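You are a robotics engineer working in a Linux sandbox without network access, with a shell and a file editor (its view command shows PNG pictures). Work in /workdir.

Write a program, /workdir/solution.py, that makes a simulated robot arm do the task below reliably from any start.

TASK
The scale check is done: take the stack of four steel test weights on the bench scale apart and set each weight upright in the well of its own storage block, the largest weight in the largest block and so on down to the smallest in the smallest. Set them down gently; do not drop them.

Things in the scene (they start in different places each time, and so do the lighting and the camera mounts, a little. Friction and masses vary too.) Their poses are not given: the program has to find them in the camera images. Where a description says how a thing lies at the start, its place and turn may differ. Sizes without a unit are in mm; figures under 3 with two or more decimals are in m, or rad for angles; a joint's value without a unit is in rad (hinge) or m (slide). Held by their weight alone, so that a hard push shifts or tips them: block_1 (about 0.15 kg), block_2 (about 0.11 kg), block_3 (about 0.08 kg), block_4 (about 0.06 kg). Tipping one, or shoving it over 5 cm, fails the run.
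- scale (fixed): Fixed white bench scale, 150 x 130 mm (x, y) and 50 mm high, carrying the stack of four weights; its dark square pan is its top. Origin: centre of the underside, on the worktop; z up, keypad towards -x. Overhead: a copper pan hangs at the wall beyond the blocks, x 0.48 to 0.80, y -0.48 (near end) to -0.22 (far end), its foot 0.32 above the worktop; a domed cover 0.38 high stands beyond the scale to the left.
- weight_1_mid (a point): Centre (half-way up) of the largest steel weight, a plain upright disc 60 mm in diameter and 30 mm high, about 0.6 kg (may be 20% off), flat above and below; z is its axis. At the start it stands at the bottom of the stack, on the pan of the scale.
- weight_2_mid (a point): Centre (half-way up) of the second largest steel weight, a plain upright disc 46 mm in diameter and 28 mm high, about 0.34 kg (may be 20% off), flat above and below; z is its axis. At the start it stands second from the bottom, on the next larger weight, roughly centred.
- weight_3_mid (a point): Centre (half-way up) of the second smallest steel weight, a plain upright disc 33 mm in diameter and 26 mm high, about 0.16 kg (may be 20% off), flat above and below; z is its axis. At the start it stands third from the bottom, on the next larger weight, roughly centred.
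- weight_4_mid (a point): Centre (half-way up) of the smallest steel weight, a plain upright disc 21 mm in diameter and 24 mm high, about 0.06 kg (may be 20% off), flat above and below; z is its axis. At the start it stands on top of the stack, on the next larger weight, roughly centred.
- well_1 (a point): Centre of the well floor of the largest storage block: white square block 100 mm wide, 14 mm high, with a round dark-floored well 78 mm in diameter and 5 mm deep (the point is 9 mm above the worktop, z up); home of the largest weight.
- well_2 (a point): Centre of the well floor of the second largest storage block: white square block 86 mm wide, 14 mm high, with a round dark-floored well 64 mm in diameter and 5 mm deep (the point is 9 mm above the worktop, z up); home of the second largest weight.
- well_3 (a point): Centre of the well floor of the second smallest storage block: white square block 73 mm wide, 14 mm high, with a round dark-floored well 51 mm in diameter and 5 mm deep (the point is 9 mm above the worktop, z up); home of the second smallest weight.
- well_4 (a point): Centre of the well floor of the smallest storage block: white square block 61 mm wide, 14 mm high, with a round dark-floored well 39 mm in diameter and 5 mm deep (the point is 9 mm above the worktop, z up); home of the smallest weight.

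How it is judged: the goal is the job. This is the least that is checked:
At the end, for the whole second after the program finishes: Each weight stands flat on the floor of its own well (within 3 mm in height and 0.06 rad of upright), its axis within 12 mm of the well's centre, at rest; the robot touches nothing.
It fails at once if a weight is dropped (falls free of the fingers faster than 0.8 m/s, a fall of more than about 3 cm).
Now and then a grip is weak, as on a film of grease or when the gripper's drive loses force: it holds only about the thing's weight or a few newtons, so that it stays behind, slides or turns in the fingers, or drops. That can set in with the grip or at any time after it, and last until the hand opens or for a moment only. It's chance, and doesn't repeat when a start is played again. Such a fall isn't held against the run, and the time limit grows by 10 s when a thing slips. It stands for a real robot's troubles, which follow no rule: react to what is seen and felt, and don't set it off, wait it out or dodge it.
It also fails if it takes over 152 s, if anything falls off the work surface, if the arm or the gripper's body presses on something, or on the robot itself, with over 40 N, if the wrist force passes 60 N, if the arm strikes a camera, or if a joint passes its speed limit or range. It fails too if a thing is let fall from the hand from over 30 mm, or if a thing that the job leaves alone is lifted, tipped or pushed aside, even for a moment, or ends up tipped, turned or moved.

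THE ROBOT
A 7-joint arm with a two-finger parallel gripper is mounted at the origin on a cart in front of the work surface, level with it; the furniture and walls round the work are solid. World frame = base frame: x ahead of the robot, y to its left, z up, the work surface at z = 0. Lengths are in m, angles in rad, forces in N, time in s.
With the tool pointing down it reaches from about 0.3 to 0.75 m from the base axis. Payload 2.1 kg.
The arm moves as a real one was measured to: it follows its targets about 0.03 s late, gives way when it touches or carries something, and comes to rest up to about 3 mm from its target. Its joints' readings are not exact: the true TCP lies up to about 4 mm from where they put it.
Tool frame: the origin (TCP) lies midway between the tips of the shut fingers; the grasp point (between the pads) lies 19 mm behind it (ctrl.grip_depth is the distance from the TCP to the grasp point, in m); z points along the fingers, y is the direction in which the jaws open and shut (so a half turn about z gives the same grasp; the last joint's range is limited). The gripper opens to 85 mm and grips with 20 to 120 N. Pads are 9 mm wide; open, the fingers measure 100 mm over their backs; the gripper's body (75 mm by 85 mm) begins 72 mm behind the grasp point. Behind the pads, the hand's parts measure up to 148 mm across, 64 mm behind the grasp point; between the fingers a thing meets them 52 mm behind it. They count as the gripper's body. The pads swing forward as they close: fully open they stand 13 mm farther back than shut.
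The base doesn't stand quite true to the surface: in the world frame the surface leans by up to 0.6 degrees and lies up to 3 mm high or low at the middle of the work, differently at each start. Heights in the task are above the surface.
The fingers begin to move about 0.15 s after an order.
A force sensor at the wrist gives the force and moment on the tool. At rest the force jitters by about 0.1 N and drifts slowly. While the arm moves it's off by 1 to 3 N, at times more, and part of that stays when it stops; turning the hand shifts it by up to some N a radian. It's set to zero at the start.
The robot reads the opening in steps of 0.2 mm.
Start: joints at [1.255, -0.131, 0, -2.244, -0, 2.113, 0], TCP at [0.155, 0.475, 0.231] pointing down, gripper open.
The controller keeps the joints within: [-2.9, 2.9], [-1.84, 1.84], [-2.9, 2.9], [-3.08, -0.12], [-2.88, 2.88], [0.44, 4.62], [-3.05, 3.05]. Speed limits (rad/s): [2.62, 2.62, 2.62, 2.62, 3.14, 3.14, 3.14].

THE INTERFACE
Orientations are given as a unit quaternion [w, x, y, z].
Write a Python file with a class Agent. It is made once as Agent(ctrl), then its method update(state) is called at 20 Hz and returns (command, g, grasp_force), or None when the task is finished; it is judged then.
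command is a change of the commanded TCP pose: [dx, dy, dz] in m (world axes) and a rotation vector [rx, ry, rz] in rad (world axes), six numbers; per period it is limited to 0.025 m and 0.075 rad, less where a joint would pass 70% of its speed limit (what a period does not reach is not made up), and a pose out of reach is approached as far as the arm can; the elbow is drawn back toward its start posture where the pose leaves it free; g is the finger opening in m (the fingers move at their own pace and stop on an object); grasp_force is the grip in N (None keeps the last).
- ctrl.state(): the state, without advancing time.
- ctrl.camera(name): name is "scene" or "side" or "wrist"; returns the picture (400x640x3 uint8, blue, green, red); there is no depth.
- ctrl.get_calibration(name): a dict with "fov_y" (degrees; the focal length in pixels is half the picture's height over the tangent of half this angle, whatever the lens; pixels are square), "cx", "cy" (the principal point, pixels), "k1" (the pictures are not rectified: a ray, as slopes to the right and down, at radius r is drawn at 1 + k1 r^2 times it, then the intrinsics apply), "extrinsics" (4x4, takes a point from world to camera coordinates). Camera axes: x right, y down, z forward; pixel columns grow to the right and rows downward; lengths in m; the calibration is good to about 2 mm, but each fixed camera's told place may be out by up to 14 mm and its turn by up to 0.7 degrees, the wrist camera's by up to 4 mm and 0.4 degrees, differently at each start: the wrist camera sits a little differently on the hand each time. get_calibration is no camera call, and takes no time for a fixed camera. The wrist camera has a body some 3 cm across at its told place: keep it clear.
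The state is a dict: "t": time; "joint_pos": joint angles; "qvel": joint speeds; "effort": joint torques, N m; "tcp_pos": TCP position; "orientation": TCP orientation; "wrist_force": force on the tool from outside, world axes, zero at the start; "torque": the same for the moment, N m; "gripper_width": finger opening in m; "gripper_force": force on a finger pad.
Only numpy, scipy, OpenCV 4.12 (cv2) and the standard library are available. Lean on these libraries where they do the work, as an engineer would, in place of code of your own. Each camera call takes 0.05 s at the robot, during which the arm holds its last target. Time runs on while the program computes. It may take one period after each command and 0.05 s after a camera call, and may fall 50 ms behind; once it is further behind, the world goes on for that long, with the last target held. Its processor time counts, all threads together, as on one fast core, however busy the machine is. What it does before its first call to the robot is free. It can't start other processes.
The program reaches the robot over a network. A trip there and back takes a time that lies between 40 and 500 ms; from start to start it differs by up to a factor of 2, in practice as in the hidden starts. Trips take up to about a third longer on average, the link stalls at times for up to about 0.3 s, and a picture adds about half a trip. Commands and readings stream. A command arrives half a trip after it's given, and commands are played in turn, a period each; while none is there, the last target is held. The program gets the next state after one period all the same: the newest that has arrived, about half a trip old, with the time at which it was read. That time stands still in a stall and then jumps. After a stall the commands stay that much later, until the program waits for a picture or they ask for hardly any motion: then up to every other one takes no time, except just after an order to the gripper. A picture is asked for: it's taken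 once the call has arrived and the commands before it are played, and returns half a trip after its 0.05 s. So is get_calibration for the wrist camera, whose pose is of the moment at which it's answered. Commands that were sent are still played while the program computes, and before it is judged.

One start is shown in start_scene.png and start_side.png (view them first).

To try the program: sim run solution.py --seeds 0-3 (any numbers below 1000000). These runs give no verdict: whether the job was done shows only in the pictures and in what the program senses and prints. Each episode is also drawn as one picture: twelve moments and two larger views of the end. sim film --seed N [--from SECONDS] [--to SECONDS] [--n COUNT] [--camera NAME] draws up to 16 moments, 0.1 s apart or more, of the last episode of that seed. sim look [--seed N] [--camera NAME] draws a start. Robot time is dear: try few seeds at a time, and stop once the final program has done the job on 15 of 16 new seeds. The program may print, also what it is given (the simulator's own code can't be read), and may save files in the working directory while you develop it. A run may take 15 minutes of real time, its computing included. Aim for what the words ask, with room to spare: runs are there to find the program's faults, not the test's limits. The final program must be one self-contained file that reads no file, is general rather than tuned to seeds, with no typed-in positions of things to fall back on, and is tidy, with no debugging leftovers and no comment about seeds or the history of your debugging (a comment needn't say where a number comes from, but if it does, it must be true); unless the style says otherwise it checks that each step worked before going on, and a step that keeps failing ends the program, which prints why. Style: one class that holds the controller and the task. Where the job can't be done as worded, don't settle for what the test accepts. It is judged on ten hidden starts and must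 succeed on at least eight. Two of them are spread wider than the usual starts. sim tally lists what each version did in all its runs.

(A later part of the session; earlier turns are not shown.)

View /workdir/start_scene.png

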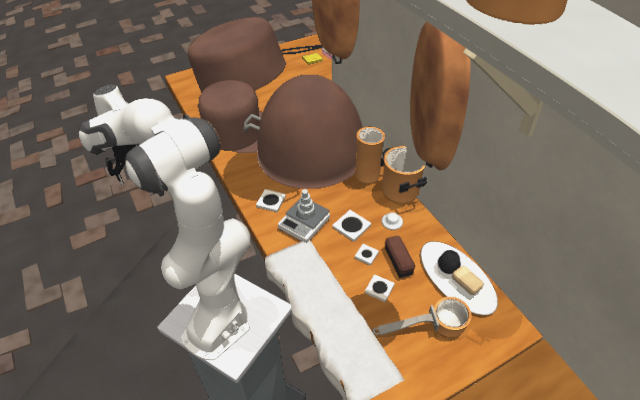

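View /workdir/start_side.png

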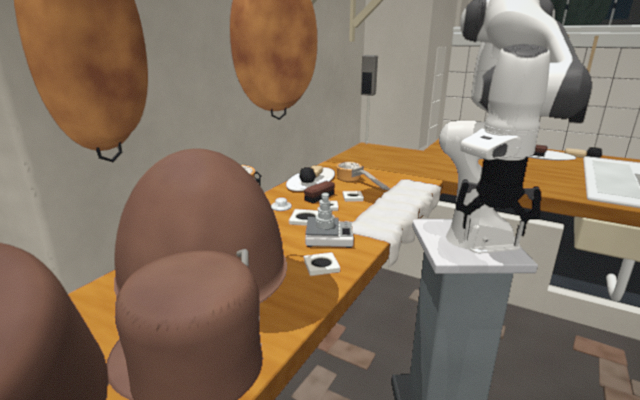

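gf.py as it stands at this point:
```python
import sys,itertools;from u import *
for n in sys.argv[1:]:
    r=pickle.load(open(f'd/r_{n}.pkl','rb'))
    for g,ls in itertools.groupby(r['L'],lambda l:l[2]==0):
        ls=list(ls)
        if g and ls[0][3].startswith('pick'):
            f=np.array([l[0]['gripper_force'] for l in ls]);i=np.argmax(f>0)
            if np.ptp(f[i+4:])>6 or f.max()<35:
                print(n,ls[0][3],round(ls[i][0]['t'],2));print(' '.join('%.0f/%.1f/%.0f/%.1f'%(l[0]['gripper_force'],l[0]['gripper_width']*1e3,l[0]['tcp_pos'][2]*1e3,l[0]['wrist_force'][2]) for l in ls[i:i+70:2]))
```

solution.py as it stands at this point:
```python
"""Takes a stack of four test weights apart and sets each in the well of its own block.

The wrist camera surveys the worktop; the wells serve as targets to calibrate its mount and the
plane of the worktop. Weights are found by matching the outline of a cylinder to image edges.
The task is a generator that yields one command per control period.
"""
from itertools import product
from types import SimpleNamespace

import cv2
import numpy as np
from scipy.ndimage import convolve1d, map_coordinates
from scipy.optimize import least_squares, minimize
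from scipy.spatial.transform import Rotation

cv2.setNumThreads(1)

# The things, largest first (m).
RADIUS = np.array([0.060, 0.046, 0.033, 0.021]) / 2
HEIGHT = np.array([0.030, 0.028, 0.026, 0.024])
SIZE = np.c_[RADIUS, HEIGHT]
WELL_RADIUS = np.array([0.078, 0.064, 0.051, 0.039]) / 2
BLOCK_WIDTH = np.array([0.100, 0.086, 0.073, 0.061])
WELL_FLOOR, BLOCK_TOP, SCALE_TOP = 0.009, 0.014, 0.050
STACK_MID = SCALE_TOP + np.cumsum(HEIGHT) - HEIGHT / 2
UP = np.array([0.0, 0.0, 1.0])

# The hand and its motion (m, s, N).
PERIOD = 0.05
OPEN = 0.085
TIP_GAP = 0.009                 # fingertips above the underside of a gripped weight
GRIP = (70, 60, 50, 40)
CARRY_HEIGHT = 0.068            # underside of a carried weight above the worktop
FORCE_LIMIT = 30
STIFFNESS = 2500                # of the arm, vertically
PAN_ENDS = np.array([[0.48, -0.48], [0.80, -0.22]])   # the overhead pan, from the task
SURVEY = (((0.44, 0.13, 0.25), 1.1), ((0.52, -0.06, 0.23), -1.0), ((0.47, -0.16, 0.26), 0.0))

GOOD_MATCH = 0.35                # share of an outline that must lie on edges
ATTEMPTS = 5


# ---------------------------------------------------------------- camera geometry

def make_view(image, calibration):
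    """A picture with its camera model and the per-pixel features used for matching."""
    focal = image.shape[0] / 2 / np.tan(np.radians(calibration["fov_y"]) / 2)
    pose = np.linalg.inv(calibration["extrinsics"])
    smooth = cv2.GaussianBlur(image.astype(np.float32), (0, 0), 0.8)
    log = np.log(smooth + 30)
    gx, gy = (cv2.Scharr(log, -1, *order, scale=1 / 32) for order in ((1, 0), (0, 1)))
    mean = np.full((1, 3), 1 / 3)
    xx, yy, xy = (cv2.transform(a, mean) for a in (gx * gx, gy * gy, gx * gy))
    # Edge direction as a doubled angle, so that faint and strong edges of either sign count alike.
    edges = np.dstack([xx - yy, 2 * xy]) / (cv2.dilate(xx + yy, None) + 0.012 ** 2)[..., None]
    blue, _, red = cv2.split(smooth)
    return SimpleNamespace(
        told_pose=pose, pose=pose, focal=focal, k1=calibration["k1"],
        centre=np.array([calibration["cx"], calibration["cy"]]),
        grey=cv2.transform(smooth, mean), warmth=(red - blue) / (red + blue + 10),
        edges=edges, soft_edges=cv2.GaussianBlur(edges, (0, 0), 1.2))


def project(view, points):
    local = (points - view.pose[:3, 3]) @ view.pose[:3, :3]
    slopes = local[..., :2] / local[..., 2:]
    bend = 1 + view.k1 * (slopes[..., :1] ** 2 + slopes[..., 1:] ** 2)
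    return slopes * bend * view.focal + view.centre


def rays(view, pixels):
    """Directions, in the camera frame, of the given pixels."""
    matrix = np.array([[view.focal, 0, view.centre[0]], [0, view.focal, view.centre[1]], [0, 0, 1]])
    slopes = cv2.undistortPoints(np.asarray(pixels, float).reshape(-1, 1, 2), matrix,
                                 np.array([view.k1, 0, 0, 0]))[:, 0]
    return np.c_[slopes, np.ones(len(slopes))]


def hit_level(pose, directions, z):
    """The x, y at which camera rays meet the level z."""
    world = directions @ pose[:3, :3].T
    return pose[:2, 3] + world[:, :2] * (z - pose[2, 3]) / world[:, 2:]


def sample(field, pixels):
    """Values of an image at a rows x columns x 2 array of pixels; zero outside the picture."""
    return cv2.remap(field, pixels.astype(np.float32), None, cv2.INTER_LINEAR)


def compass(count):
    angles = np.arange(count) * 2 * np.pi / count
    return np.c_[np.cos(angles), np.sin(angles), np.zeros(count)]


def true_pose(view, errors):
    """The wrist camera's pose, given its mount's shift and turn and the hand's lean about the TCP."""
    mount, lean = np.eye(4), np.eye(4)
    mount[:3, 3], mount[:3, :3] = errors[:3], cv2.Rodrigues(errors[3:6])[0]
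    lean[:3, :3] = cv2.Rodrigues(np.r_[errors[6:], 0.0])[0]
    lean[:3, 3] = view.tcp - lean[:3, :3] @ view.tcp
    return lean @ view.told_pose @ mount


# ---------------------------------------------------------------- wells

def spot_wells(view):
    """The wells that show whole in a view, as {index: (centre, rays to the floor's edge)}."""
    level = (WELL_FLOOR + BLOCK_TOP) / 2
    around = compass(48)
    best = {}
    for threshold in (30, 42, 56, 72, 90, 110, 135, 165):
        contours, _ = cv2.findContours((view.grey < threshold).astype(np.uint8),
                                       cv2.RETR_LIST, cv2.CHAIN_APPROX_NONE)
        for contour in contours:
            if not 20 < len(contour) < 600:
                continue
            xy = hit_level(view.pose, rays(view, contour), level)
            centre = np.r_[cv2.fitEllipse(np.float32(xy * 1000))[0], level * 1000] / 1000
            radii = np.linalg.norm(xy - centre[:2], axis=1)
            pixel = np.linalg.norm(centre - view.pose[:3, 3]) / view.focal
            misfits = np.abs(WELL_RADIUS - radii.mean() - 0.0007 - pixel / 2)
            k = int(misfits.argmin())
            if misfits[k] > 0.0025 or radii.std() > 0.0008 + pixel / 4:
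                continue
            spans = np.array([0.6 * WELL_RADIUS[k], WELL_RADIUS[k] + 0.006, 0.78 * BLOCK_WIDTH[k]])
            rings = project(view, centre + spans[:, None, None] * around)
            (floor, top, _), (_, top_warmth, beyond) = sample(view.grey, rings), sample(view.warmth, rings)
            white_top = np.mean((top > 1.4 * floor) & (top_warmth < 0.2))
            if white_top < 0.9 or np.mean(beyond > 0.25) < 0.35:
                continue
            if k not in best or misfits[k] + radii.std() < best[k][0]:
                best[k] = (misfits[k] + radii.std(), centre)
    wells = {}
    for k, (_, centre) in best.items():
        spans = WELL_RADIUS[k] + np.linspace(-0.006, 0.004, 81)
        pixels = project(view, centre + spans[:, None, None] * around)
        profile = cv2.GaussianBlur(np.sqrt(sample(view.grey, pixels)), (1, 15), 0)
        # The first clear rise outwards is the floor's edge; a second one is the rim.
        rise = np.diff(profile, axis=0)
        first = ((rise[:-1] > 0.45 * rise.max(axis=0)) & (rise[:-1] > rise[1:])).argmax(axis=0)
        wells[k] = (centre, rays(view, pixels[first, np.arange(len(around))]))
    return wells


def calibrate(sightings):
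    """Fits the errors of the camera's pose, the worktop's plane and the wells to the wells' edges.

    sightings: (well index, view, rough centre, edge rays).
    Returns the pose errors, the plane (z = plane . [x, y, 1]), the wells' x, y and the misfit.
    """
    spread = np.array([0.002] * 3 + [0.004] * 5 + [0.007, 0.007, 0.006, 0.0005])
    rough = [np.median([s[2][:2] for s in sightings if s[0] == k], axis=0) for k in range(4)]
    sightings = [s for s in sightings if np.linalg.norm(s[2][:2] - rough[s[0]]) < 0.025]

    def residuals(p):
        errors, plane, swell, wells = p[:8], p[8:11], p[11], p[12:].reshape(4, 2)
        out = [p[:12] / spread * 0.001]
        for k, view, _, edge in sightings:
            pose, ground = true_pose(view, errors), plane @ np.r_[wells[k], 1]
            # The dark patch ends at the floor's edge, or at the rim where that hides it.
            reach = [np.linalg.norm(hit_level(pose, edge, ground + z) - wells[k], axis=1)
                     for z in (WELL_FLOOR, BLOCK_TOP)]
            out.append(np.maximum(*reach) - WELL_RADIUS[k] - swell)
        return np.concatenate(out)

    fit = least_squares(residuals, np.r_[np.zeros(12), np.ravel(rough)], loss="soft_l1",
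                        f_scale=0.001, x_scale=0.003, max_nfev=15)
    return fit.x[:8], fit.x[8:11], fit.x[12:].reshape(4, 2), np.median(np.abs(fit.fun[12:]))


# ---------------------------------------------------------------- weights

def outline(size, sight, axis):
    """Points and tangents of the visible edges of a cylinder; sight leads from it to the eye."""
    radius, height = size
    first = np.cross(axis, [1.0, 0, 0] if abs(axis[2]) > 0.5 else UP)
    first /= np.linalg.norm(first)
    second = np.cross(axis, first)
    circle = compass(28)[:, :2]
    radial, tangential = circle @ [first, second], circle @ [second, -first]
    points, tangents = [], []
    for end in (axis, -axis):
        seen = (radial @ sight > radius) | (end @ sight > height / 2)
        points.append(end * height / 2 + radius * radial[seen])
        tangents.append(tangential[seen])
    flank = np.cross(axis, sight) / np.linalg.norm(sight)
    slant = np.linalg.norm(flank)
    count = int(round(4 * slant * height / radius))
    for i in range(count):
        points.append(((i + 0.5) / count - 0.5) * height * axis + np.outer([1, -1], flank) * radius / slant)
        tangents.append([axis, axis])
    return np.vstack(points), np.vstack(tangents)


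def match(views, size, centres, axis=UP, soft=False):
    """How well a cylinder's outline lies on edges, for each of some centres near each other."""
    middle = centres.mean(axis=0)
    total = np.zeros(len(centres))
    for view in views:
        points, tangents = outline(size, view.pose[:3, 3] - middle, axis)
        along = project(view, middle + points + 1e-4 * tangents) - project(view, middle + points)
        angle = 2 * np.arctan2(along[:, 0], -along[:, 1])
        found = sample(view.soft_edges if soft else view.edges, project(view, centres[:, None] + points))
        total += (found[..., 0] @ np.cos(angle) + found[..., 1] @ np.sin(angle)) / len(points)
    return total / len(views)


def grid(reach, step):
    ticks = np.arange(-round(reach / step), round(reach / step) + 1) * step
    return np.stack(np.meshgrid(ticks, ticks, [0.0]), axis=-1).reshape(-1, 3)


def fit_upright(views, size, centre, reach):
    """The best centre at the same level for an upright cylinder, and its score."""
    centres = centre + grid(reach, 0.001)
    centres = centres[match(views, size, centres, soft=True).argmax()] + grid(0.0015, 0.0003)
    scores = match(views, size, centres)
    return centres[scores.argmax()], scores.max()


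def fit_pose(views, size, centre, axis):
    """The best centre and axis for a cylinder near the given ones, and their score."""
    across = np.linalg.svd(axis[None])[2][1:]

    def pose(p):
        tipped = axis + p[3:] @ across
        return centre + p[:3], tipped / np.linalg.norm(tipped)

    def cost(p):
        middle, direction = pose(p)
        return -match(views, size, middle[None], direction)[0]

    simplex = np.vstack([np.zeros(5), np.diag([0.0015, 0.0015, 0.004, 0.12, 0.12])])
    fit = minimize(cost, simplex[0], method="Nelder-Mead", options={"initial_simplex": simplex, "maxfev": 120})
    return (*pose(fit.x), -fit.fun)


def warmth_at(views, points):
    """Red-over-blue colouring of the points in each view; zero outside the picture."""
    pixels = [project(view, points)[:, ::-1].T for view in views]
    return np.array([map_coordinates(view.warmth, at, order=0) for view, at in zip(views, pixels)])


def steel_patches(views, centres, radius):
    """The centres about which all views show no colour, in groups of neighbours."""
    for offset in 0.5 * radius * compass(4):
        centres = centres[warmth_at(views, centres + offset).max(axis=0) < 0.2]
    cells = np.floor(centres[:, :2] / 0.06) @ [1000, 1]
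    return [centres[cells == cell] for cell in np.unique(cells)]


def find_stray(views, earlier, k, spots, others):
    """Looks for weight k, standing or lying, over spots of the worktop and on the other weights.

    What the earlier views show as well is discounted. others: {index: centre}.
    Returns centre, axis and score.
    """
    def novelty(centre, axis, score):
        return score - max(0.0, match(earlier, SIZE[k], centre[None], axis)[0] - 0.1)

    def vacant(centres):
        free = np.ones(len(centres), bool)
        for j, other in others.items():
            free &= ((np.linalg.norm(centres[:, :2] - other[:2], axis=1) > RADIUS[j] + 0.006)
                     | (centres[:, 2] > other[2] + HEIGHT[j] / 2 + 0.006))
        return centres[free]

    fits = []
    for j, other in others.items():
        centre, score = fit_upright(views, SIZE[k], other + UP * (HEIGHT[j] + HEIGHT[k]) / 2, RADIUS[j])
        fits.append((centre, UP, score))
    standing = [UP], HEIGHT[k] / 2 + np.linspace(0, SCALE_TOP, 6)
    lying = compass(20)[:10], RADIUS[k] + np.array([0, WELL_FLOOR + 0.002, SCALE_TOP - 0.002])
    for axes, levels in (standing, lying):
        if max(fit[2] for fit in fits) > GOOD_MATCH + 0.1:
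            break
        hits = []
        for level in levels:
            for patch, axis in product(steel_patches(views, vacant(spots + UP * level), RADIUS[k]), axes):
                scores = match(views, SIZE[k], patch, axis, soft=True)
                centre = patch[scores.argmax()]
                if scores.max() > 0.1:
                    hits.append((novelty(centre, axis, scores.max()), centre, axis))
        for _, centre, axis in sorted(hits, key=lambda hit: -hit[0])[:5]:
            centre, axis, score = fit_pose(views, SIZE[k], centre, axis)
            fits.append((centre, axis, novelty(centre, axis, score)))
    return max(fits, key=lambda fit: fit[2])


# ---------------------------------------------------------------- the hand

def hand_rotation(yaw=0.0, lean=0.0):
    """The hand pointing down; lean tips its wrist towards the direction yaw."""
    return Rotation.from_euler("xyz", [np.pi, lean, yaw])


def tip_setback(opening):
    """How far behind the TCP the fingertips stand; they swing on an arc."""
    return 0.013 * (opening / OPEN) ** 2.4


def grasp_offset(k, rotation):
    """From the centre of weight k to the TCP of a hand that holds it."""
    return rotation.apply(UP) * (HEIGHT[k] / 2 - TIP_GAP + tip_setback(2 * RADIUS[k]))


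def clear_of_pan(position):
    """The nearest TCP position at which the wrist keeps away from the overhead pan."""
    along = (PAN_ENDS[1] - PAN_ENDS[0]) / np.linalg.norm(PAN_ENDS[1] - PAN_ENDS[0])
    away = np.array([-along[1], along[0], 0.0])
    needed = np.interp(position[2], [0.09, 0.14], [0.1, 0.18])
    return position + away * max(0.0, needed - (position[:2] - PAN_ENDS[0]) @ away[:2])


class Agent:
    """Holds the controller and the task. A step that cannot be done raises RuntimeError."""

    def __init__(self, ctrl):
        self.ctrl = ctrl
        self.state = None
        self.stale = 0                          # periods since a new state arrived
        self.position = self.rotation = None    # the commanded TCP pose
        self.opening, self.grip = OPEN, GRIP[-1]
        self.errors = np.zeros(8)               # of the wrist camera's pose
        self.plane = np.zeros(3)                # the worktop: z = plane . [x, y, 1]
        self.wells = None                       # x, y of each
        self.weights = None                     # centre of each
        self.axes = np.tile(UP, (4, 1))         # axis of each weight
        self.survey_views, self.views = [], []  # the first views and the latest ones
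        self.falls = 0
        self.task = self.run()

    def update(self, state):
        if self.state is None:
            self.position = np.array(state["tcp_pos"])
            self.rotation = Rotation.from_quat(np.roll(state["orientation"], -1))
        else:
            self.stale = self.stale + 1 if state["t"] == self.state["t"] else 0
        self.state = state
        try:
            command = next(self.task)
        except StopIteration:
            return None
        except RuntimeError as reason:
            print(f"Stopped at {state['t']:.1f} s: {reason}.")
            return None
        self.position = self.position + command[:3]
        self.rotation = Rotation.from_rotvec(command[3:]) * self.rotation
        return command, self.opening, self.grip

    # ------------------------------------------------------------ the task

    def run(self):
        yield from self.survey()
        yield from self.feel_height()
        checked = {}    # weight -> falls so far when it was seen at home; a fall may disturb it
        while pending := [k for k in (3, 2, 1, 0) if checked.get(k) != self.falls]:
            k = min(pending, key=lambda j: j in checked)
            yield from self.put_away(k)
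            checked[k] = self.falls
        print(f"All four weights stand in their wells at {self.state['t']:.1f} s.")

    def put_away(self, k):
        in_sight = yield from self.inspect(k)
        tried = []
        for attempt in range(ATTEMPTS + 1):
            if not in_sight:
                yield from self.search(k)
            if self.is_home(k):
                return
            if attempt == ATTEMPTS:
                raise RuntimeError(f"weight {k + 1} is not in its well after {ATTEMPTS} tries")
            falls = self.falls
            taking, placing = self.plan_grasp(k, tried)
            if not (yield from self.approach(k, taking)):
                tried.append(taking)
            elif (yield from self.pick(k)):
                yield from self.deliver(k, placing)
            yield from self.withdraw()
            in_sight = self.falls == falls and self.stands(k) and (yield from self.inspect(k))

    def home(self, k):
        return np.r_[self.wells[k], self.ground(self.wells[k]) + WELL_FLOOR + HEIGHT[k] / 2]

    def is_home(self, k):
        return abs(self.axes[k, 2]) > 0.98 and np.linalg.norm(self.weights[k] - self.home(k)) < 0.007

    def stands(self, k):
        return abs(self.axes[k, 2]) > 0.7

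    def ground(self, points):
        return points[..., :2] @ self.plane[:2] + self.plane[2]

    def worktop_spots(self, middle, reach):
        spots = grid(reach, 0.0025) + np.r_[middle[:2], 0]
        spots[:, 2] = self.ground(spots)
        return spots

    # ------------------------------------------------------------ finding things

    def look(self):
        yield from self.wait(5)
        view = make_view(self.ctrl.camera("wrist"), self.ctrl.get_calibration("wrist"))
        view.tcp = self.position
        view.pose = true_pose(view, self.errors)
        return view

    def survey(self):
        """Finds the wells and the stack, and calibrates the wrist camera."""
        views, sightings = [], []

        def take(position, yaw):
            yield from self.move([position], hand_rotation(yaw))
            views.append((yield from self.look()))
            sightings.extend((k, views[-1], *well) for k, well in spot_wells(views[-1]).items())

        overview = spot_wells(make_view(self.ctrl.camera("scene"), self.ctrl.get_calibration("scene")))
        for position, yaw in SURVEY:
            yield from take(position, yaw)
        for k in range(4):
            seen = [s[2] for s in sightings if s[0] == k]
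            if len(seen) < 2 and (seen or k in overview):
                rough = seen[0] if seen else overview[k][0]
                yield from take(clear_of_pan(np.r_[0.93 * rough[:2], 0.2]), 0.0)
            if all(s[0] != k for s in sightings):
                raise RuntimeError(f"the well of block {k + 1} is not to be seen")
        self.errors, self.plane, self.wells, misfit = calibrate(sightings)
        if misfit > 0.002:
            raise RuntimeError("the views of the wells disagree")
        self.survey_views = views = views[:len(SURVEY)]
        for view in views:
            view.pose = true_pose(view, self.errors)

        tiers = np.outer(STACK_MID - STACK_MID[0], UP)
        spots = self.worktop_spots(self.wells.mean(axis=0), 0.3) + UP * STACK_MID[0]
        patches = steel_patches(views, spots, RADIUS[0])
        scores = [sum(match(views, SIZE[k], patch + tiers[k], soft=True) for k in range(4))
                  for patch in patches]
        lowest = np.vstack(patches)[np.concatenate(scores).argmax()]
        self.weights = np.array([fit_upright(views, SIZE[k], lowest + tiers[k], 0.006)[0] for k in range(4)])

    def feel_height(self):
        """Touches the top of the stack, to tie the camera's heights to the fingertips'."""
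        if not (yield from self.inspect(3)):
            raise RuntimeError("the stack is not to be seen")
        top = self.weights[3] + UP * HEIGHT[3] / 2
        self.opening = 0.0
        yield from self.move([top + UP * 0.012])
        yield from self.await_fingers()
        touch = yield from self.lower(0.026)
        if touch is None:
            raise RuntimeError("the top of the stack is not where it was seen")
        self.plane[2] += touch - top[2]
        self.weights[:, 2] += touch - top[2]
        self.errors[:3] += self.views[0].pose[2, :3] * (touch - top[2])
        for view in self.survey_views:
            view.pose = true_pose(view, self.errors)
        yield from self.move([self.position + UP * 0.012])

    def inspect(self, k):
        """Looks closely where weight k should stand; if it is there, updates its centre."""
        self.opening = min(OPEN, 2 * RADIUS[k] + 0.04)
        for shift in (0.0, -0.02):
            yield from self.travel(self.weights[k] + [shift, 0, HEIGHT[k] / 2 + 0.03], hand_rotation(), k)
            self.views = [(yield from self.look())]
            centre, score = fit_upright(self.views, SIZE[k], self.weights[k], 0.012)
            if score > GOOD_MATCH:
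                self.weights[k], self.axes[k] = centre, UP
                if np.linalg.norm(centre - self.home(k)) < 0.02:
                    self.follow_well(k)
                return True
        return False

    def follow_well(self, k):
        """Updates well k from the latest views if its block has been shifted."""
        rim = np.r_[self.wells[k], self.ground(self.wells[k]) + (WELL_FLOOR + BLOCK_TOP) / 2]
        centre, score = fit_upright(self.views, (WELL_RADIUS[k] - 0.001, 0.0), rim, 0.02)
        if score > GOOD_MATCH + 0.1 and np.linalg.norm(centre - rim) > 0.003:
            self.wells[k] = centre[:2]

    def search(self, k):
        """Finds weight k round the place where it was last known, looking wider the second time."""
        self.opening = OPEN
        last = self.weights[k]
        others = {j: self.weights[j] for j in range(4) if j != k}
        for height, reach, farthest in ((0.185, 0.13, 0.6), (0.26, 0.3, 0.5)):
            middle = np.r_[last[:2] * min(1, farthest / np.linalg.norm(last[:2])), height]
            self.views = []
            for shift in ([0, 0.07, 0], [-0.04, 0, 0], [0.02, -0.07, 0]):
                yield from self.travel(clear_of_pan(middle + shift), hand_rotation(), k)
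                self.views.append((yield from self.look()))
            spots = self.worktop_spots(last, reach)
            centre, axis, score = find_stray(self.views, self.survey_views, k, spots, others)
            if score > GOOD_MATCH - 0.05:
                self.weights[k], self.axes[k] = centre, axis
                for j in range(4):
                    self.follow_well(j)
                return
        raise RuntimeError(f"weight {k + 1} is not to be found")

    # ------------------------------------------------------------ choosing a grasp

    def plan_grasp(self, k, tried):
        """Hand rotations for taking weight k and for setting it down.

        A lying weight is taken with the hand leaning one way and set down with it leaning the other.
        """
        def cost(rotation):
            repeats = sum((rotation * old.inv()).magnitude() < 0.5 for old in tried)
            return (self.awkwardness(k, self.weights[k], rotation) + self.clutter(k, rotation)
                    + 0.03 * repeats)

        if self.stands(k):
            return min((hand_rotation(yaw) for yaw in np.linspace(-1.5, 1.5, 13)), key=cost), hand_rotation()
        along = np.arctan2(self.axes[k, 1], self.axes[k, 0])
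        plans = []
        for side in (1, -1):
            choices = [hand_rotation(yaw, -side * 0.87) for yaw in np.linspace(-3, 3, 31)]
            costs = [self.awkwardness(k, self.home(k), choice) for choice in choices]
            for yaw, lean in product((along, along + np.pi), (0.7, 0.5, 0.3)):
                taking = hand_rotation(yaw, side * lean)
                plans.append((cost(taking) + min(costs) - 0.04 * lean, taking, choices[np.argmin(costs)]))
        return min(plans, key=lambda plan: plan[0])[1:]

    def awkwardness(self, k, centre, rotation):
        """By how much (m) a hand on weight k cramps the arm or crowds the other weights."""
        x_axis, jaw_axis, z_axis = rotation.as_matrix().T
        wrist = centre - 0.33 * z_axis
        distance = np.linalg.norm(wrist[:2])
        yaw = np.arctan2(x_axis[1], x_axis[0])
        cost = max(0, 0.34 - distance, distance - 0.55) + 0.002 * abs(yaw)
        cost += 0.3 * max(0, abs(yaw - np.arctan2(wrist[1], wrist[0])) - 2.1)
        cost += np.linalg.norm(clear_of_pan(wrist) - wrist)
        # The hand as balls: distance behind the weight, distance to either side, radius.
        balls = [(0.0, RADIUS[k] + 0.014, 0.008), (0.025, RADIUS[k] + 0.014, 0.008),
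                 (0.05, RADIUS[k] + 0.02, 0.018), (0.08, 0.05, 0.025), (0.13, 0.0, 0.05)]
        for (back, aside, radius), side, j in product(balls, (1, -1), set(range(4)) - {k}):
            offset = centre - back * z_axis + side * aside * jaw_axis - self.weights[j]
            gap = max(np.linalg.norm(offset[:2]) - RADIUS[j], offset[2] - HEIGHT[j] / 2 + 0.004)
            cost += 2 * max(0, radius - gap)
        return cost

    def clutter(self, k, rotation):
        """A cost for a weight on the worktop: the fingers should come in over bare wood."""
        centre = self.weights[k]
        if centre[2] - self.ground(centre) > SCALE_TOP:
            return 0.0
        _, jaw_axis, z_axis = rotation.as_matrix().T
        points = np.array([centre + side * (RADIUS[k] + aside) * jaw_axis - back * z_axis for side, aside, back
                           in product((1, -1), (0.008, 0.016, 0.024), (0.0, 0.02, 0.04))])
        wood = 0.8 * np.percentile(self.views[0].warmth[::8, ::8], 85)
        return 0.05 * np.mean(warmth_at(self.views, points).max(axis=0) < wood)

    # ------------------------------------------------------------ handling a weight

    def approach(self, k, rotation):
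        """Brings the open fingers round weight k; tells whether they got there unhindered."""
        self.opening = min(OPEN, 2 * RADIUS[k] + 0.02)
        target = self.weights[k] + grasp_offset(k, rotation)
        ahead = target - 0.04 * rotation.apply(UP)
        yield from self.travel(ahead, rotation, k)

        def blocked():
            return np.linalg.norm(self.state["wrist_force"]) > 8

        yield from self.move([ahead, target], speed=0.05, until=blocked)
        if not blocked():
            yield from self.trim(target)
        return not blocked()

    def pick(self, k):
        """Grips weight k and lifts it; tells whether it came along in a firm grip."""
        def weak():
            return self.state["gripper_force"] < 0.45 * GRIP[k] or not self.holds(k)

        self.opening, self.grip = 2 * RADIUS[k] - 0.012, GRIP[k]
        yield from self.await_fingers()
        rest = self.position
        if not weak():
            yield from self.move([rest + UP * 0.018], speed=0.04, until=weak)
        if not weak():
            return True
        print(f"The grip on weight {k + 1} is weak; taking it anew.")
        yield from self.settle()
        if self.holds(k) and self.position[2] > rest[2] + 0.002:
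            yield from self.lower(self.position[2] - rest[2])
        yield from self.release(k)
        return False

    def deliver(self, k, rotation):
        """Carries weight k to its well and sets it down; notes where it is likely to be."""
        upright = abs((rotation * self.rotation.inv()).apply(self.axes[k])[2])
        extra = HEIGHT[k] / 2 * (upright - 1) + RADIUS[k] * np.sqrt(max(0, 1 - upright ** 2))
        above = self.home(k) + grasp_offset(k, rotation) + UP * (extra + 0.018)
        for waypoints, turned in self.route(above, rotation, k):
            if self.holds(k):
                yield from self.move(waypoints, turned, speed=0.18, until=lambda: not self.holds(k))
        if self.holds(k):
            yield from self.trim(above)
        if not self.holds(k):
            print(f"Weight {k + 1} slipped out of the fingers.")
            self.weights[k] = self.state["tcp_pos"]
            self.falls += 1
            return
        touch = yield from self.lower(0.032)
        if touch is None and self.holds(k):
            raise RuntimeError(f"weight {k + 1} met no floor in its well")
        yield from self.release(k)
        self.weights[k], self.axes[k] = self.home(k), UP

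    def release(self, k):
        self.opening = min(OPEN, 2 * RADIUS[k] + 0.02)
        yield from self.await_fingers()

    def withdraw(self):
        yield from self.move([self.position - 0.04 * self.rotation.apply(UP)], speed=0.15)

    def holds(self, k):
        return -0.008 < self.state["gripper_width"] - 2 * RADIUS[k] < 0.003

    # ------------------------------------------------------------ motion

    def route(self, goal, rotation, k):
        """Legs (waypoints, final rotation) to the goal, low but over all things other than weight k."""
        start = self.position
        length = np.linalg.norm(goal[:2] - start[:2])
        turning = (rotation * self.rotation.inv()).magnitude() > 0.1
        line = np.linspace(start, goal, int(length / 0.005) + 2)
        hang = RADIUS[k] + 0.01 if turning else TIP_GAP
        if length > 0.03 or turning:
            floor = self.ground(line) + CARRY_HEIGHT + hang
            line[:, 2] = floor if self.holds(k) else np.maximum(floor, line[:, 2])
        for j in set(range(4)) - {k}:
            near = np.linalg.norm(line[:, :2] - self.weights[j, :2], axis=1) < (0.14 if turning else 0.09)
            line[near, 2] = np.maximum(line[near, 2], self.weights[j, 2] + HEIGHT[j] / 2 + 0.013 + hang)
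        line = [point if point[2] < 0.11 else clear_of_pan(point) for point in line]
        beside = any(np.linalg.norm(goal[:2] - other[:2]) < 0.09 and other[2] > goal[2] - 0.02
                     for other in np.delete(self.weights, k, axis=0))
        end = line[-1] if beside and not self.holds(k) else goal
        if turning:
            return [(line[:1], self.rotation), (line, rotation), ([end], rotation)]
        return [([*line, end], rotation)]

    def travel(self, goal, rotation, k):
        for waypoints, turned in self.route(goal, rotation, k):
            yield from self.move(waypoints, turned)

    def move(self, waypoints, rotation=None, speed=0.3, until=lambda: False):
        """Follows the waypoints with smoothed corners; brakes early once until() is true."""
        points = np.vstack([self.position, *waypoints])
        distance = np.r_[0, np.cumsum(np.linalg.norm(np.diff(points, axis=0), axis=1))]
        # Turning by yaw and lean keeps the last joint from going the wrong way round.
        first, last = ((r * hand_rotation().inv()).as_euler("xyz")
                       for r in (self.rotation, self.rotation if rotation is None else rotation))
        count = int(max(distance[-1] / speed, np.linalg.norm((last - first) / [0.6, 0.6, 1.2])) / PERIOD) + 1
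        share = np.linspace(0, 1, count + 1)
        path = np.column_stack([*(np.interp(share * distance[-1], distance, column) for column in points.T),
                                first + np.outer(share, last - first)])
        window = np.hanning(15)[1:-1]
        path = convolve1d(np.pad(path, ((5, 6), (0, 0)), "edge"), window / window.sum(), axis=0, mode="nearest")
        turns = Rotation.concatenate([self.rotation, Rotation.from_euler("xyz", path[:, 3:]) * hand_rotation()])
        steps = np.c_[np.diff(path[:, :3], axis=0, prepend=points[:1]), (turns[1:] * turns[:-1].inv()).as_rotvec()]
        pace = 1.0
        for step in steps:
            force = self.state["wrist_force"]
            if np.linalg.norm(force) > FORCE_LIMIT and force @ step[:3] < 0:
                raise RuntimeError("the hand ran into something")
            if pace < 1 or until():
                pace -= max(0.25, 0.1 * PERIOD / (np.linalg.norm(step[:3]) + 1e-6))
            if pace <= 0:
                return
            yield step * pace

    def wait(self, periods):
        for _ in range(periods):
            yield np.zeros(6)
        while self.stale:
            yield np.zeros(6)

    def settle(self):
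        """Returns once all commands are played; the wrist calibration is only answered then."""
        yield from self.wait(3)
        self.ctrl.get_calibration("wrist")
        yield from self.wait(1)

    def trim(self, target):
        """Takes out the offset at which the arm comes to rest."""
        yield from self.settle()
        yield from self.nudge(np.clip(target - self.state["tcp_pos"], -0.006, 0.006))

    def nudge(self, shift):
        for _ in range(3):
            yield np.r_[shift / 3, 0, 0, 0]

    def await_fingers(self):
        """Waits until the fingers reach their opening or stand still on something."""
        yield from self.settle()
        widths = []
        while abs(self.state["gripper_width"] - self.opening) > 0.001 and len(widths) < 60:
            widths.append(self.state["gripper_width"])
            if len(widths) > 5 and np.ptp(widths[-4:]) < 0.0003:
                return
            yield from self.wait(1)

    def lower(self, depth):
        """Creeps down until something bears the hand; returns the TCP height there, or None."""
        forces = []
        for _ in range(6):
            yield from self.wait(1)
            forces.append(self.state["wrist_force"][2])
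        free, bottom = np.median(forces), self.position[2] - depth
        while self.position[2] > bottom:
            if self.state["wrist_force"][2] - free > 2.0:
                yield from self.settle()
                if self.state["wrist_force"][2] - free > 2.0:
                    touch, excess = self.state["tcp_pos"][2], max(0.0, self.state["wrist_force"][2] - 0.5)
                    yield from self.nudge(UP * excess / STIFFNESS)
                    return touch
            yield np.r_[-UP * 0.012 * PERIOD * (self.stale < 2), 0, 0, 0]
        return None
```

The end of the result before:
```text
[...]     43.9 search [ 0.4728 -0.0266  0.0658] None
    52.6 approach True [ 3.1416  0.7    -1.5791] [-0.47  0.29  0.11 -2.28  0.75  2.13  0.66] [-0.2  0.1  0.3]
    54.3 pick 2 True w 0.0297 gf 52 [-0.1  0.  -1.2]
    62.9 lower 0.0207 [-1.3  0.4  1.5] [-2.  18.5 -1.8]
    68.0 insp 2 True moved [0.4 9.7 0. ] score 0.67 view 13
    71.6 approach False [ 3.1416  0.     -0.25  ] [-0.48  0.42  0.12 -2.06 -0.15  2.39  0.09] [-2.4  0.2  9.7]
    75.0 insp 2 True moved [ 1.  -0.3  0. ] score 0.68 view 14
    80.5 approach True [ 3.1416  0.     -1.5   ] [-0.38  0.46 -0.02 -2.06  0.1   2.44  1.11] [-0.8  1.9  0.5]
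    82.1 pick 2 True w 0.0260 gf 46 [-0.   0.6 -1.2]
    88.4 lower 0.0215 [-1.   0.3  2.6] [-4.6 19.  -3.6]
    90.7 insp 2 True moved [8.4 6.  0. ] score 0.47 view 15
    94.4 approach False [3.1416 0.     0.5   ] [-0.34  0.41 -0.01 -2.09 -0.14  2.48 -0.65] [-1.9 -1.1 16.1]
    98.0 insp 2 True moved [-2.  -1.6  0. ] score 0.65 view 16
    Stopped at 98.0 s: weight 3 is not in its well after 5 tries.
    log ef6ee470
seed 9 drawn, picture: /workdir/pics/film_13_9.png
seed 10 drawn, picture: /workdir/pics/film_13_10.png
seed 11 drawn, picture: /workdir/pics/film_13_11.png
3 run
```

```bash
cd /workdir; python3 - <<'E'
s=open('solution.py').read()
def rep(a,b):
    global s
    assert s.count(a)==1,(a,s.count(a)); s=s.replace(a,b)
rep('''def fit_upright(views, size, centre, reach):
    """The best centre at the same level for an upright cylinder, and its score."""''','''def fit_upright(views, size, centre, reach, axis=UP):
    """The best centre for a cylinder at a known level and with a known axis, and its score."""''')
rep("match(views, size, centres, soft=True)","match(views, size, centres, axis, soft=True)")
rep("scores = match(views, size, centres)","scores = match(views, size, centres, axis)")
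s=s.replace("fit_upright","fit_place")
rep('''        view.tcp = self.position
''','''        yield from self.catch_up()
        view.tcp = self.position
''')
rep('''        self.ctrl.get_calibration("wrist")
        yield from self.wait(1)
''','''        self.ctrl.get_calibration("wrist")
        yield from self.catch_up()

    def catch_up(self):
        """At rest, adopts the arm's own pose if the controller's limits have cut commands short."""
        yield from self.wait(1)
        position, rotation = tcp_pose(self.state)
        if np.linalg.norm(self.state["wrist_force"]) < 10 and np.abs(self.state["qvel"]).max() < 0.1:
            if np.linalg.norm(position - self.position) > 0.007:
                self.position = position
            if (rotation * self.rotation.inv()).magnitude() > 0.03:
                self.rotation = rotation
''')
rep('''            self.position = np.array(state["tcp_pos"])
            self.rotation = Rotation.from_quat(np.roll(state["orientation"], -1))
''','''            self.position, self.rotation = tcp_pose(state)
''')
rep('''def hand_rotation(''','''def tcp_pose(state):
    return np.array(state["tcp_pos"]), Rotation.from_quat(np.roll(state["orientation"], -1))


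def hand_rotation(''')
rep('''    def trim(self, target):
        """Takes out the offset at which the arm comes to rest."""
        yield from self.settle()
''','''    def trim(self, target, rotation):
        """Takes out the offset at which the arm comes to rest."""
        yield from self.settle()
        if np.linalg.norm(target - self.position) > 0.002 or (rotation * self.rotation.inv()).magnitude() > 0.02:
            yield from self.move([target], rotation, speed=0.05)
            yield from self.settle()
''')
rep("self.trim(target)","self.trim(target, rotation)");rep("self.trim(above)","self.trim(above, rotation)")
rep('''    def approach(self, k, rotation):''','''    def approach(self, k, rotation, look_again):''')
rep('''        target = self.weights[k] + grasp_offset(k, rotation)
        ahead = target - 0.04 * rotation.apply(UP)
        yield from self.travel(ahead, rotation, k)
''','''        offset, stand_off = grasp_offset(k, rotation), 0.04 * rotation.apply(UP)
        yield from self.travel(self.weights[k] + offset - stand_off, rotation, k)
        if look_again:
            view = yield from self.look()
            centre, score = fit_place([view], SIZE[k], self.weights[k], 0.012, self.axes[k])
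            if score > GOOD_MATCH:
                self.weights[k] = centre
        target = self.weights[k] + offset
''')
rep("[ahead, target]","[target - stand_off, target]")
rep("self.approach(k, taking))","self.approach(k, taking, look_again=not in_sight))")
rep("0.45 * GRIP[k]","0.7 * GRIP[k]")
rep('''        count = int(max(distance[-1] / speed, np.linalg.norm((last - first) / [0.6, 0.6, 1.2])) / PERIOD) + 1
''','''        turning_time = np.abs(last - first) @ [1.0, 1.0, 0.85]
        count = int(max(distance[-1] / speed, turning_time) / PERIOD) + 1
''')
open('solution.py','w').write(s)
E
cat > t3.py <<'E'
from solution import *
import pickle
def load(n):
    r=pickle.load(open(f'd/r_{n}.pkl','rb'));V=[]
    for i,c,t,p in r['V']: v=make_view(i,c);v.pose=p;V.append(v)
    return r,V
r,V=load('ee3a22c7')
print('lying small',[round(fit_place([V[i]],SIZE[3],np.array([.5251,-.1417,.0245]),.012)[1],2) for i in (8,9,10)])
r,V=load('ef6ee470')
print('lying 3',[round(fit_place([V[i]],SIZE[2],np.array([.4728,-.0266,.063]),.012)[1],2) for i in (10,11,12)])
for n in ('ee983793','eecb33be','ed233b8d','ef97e14f'):
    r,V=load(n);g=lambda p:p@r['plane'][:2]+r['plane'][2]
    print('empty',[round(max(fit_place([v],SIZE[k],np.r_[r['wells'][k],g(r['wells'][k])+.009+HEIGHT[k]/2],.012)[1] for v in V[1:6]),2) for k in range(4)],end=' ')
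    S=[i for i,v in enumerate(r['V']) if v[2] is not None and .15<v[2][2]<.175][0];p=r['V'][S][2]
    print('gone from stack',round(fit_place([V[S]],SIZE[3],np.r_[p[:2],g(p[:2])+STACK_MID[3]],.012)[1],2),round(fit_place([V[-2]],SIZE[1],np.r_[p[:2],g(p[:2])+STACK_MID[1]],.012)[1],2))
E
python3 t3.py; cat solution.py devtail.py droptail.py > drop.py; sim run drop.py --seeds 11-14 > o.txt; grep -v "cal \|insp . True\|pick . True" o.txt
```

```text
lying small [np.float64(0.22), np.float64(0.2), np.float64(0.2)]
lying 3 [np.float64(0.29), np.float64(0.36), np.float64(0.29)]
empty [np.float64(0.33), np.float64(0.32), np.float64(0.34), np.float64(0.32)] gone from stack 0.2 0.24
empty [np.float64(0.29), np.float64(0.32), np.float64(0.31), np.float64(0.31)] gone from stack 0.21 0.25
empty [np.float64(0.3), np.float64(0.3), np.float64(0.31), np.float64(0.3)] gone from stack 0.28 0.27
empty [np.float64(0.33), np.float64(0.34), np.float64(0.26), np.float64(0.29)] gone from stack 0.26 0.29
seed 11: ran (115.7 s, 1.96 s of it while the program computed)
  peaks (forces smoothed over 0.04 s; joint_speed as a share of its limit): {'wrist_N': 10.09, 'joint_speed': 0.45}
  printed:
    {'deliver2': 8, 'deliver1': 26}
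    13.2 survey [0.4544 0.0162 0.0608] None
    18.8 lower 0.1607 [-0.9  0.3  3.9] [-0.2  1.2  1.4]
    29.7 lower 0.0187 [-1.2  0.4  2.6] [-1.   1.5  0.9]
    The grip on weight 3 is weak; taking it anew.
    38.0 pick 2 False w 0.0524 gf 0 [-0.7  0.4  0.2]
    Weight 3 slipped out of the fingers.
    stray 2 (array([ 0.4695, -0.0381,  0.0632]), array([-0.0065, -0.0196,  0.9998]), np.float64(0.740760384013973)) view 13
    50.8 search [ 0.4695 -0.0381  0.0632] None
    57.4 approach True [ 3.1416  0.     -0.75  ] [-0.1   0.09  0.02 -2.5  -0.    2.59  0.67] [-0.6  0.6  0.2]
    66.1 lower 0.02 [-1.6  0.7  4.1] [-0.9  1.9  1.1]
    Weight 2 slipped out of the fingers.
    stray 1 (array([0.4747, 0.1615, 0.0131]), array([-0.0215,  0.0007,  0.9998]), np.float64(0.8319687584033307)) view 19
    82.3 search [0.4747 0.1615 0.0131] None
    92.2 lower 0.0216 [-1.3 -0.1  1.6] [-1.1 -0.1  0.9]
    107.3 lower 0.014 [-1.5  1.4  0.7] [-0.9  2.9 -0. ]
    All four weights stand in their wells at 114.3 s.
    log ef6ee470
seed 12: ran (142.23 s, 4.6 s of it while the program computed)
  peaks (forces smoothed over 0.04 s; joint_speed as a share of its limit): {'wrist_N': 17.47, 'joint_speed': 0.72}
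  printed:
    {'deliver3': 30, 'deliver2': 22}
    10.1 survey [0.444  0.0382 0.0692] None
    16.8 lower 0.1558 [-0.5  0.3  3.5] [-0.3  1.1  1.3]
    Weight 4 slipped out of the fingers.
    stray 3 (array([0.513 , 0.2821, 0.0118]), array([-0.2095,  0.2899,  0.9339]), np.float64(0.5469005266599106)) view 9
    30.6 search [0.513  0.2821 0.0118] None
    The grip on weight 4 is weak; taking it anew.
    36.7 pick 3 False w 0.0408 gf 0 [-0.2  0.6  0.3]
    40.1 insp 3 False moved [0. 0. 0.] score -0.06 view 12
    stray 3 (array([0.5133, 0.2822, 0.0128]), array([ 0.0147,  0.9996, -0.024 ]), np.float64(0.6858661446396453)) view 15
    44.8 search [0.5133 0.2822 0.0128] None
    52.9 approach True [ 3.1416  0.7    -1.5855] [ 0.09  0.47  0.23 -2.19  1.19  2.53  0.82] [0.7 0.3 0.4]
    62.7 lower 0.0188 [-0.8  0.   2.7] [-0.3  0.9  1.1]
    Weight 3 slipped out of the fingers.
    stray 2 (array([ 0.5155, -0.0323,  0.0203]), array([-0.9938,  0.1113, -0.0042]), np.float64(0.7043901423657118)) view 21
    well moved 2 [11.7 -6.6]
    82.7 search [ 0.5155 -0.0323  0.0203] None
    89.8 approach True [ 3.1416 -0.3    -0.1115] [-0.02  0.24 -0.06 -2.62 -0.16  3.16  0.2 ] [-0.7  0.7  0.1]
    100.4 lower 0.0269 [-2.   0.7  5.7] [-5.   1.3  1.7]
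    118.8 lower 0.0176 [-1.9  1.   3. ] [-5.9  2.6  0.3]
    134.9 lower 0.0152 [-1.1  1.8 -1.5] [-0.3  0.4  2.8]
    All four weights stand in their wells at 140.8 s.
    log ee0fac5a
seed 13: stopped at 152.01 s: out of time (152.01 s, 3.44 s of it while the program computed)
  peaks (forces smoothed over 0.04 s; joint_speed as a share of its limit): {'wrist_N': 8.99, 'joint_speed': 0.45}
  printed:
    {'deliver2': 18, 'deliver3': 17}
    15.9 survey [0.4997 0.0769 0.0693] None
    22.2 lower 0.156 [-0.5  0.3  6.5] [-0.1  0.8  1.7]
    Weight 4 slipped out of the fingers.
    stray 3 (array([0.5223, 0.1785, 0.0129]), array([0.6986, 0.7153, 0.0155]), np.float64(0.6376253390210649)) view 11
    36.0 search [0.5223 0.1785 0.0129] None
    43.5 approach True [ 3.1416 -0.3     0.7972] [ 0.17  0.33  0.19 -2.43  0.56  3.   -1.01] [-0.1 -0.1  0. ]
    53.6 lower 0.0308 [1.1 0.6 1.8] [-0.4  1.4  1.1]
    65.0 approach True [ 3.1416  0.     -0.75  ] [ 0.53  0.5  -0.02 -1.97  0.02  2.47  1.25] [0.9 0.3 0.2]
    72.8 lower 0.0177 [-0.8  0.   5.4] [-0.3  0.3  1.4]
    79.2 insp 2 False moved [0. 0. 0.] score 0.01 view 16
    stray 2 (array([0.5093, 0.029 , 0.064 ]), array([-0.0051, -0.004 ,  1.    ]), np.float64(0.5896008773932638)) view 19
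    84.2 search [0.5093 0.029  0.064 ] None
    91.1 approach True [ 3.1416  0.     -1.    ] [ 0.07  0.18 -0.01 -2.37  0.    2.54  1.06] [1.1 0.3 0.2]
    Weight 3 slipped out of the fingers.
    stray 2 (array([0.6124, 0.0346, 0.0147]), array([-0.0134, -0.0008,  0.9999]), np.float64(0.7642758351102676)) view 23
    101.9 search [0.6124 0.0346 0.0147] None
    107.9 approach True [3.1416 0.     0.5   ] [ 0.05  0.52  0.01 -1.98 -0.01  2.5  -0.43] [ 0.4  0.6 -0. ]
    116.6 lower 0.0187 [-0.6  0.5  4.5] [-1.2  1.5  1.2]
    130.8 lower 0.0158 [-0.6  0.7  2.2] [-1.6  1.6  0.9]
    146.4 lower 0.0139 [-0.4  1.5 -0.5] [-1.1  2.8  0. ]
seed 14: ran (108.22 s, 14.62 s of it while the program computed)
  peaks (forces smoothed over 0.04 s; joint_speed as a share of its limit): {'wrist_N': 20.2, 'joint_speed': 0.53}
  printed:
    {'deliver3': 14, 'deliver1': 12}
    14.6 survey [0.5304 0.0105 0.0666] None
    21.3 lower 0.1582 [-1.4  0.3  6. ] [-0.2  1.2  1.6]
    Weight 4 slipped out of the fingers.
    stray 3 (array([ 0.3655, -0.1476,  0.012 ]), array([ 0.1677,  0.9843, -0.0554]), np.float64(0.6019934750953798)) view 10
    34.6 search [ 0.3655 -0.1476  0.012 ] None
    43.0 approach False [ 3.1416  0.7    -1.7396] [-0.77  0.3   0.04 -2.4   0.69  2.16  0.45] [-1.4 -3.9  7.3]
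    stray 3 (array([ 0.3652, -0.1481,  0.0123]), array([ 0.168 ,  0.9853, -0.0297]), np.float64(0.5157434292405884)) view 14
    52.0 search [ 0.3652 -0.1481  0.0123] None
    60.8 approach False [3.1416 0.7    1.4019] [-0.03  0.19  0.01 -2.6  -1.06  2.33 -0.49] [-2.3  6.  10.2]
    stray 3 (array([ 0.3654, -0.1478,  0.0119]), array([0.1616, 0.9868, 0.0134]), np.float64(0.5461394176162874)) view 18
    69.5 search [ 0.3654 -0.1478  0.0119] None
    78.3 approach False [ 3.1416 -0.7    -1.7332] [-1.81 -0.61  1.94 -2.69 -0.25  2.7   2.11] [-2.   7.2 13. ]
    stray 3 (array([ 0.3654, -0.1481,  0.0124]), array([ 0.1683,  0.9855, -0.0233]), np.float64(0.5237457642231532)) view 22
    87.5 search [ 0.3654 -0.1481  0.0124] None
    95.7 approach False [ 3.1416 -0.3     1.4016] [-0.39  0.11 -0.1  -2.63  0.55  2.56 -2.39] [-1.6 -1.4  9.2]
    stray 3 (array([ 0.3653, -0.1479,  0.012 ]), array([ 0.1571,  0.9875, -0.0144]), np.float64(0.5434824155281345)) view 26
    104.0 search [ 0.3653 -0.1479  0.012 ] None
    Stopped at 104.0 s: weight 4 is not in its well after 5 tries.
    log ef89ec8b
seed 11 drawn, picture: /workdir/pics/film_17_11.png
seed 12 drawn, picture: /workdir/pics/film_17_12.png
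seed 13 drawn, picture: /workdir/pics/film_17_13.png
seed 14 drawn, picture: /workdir/pics/film_17_14.png
4 run
```

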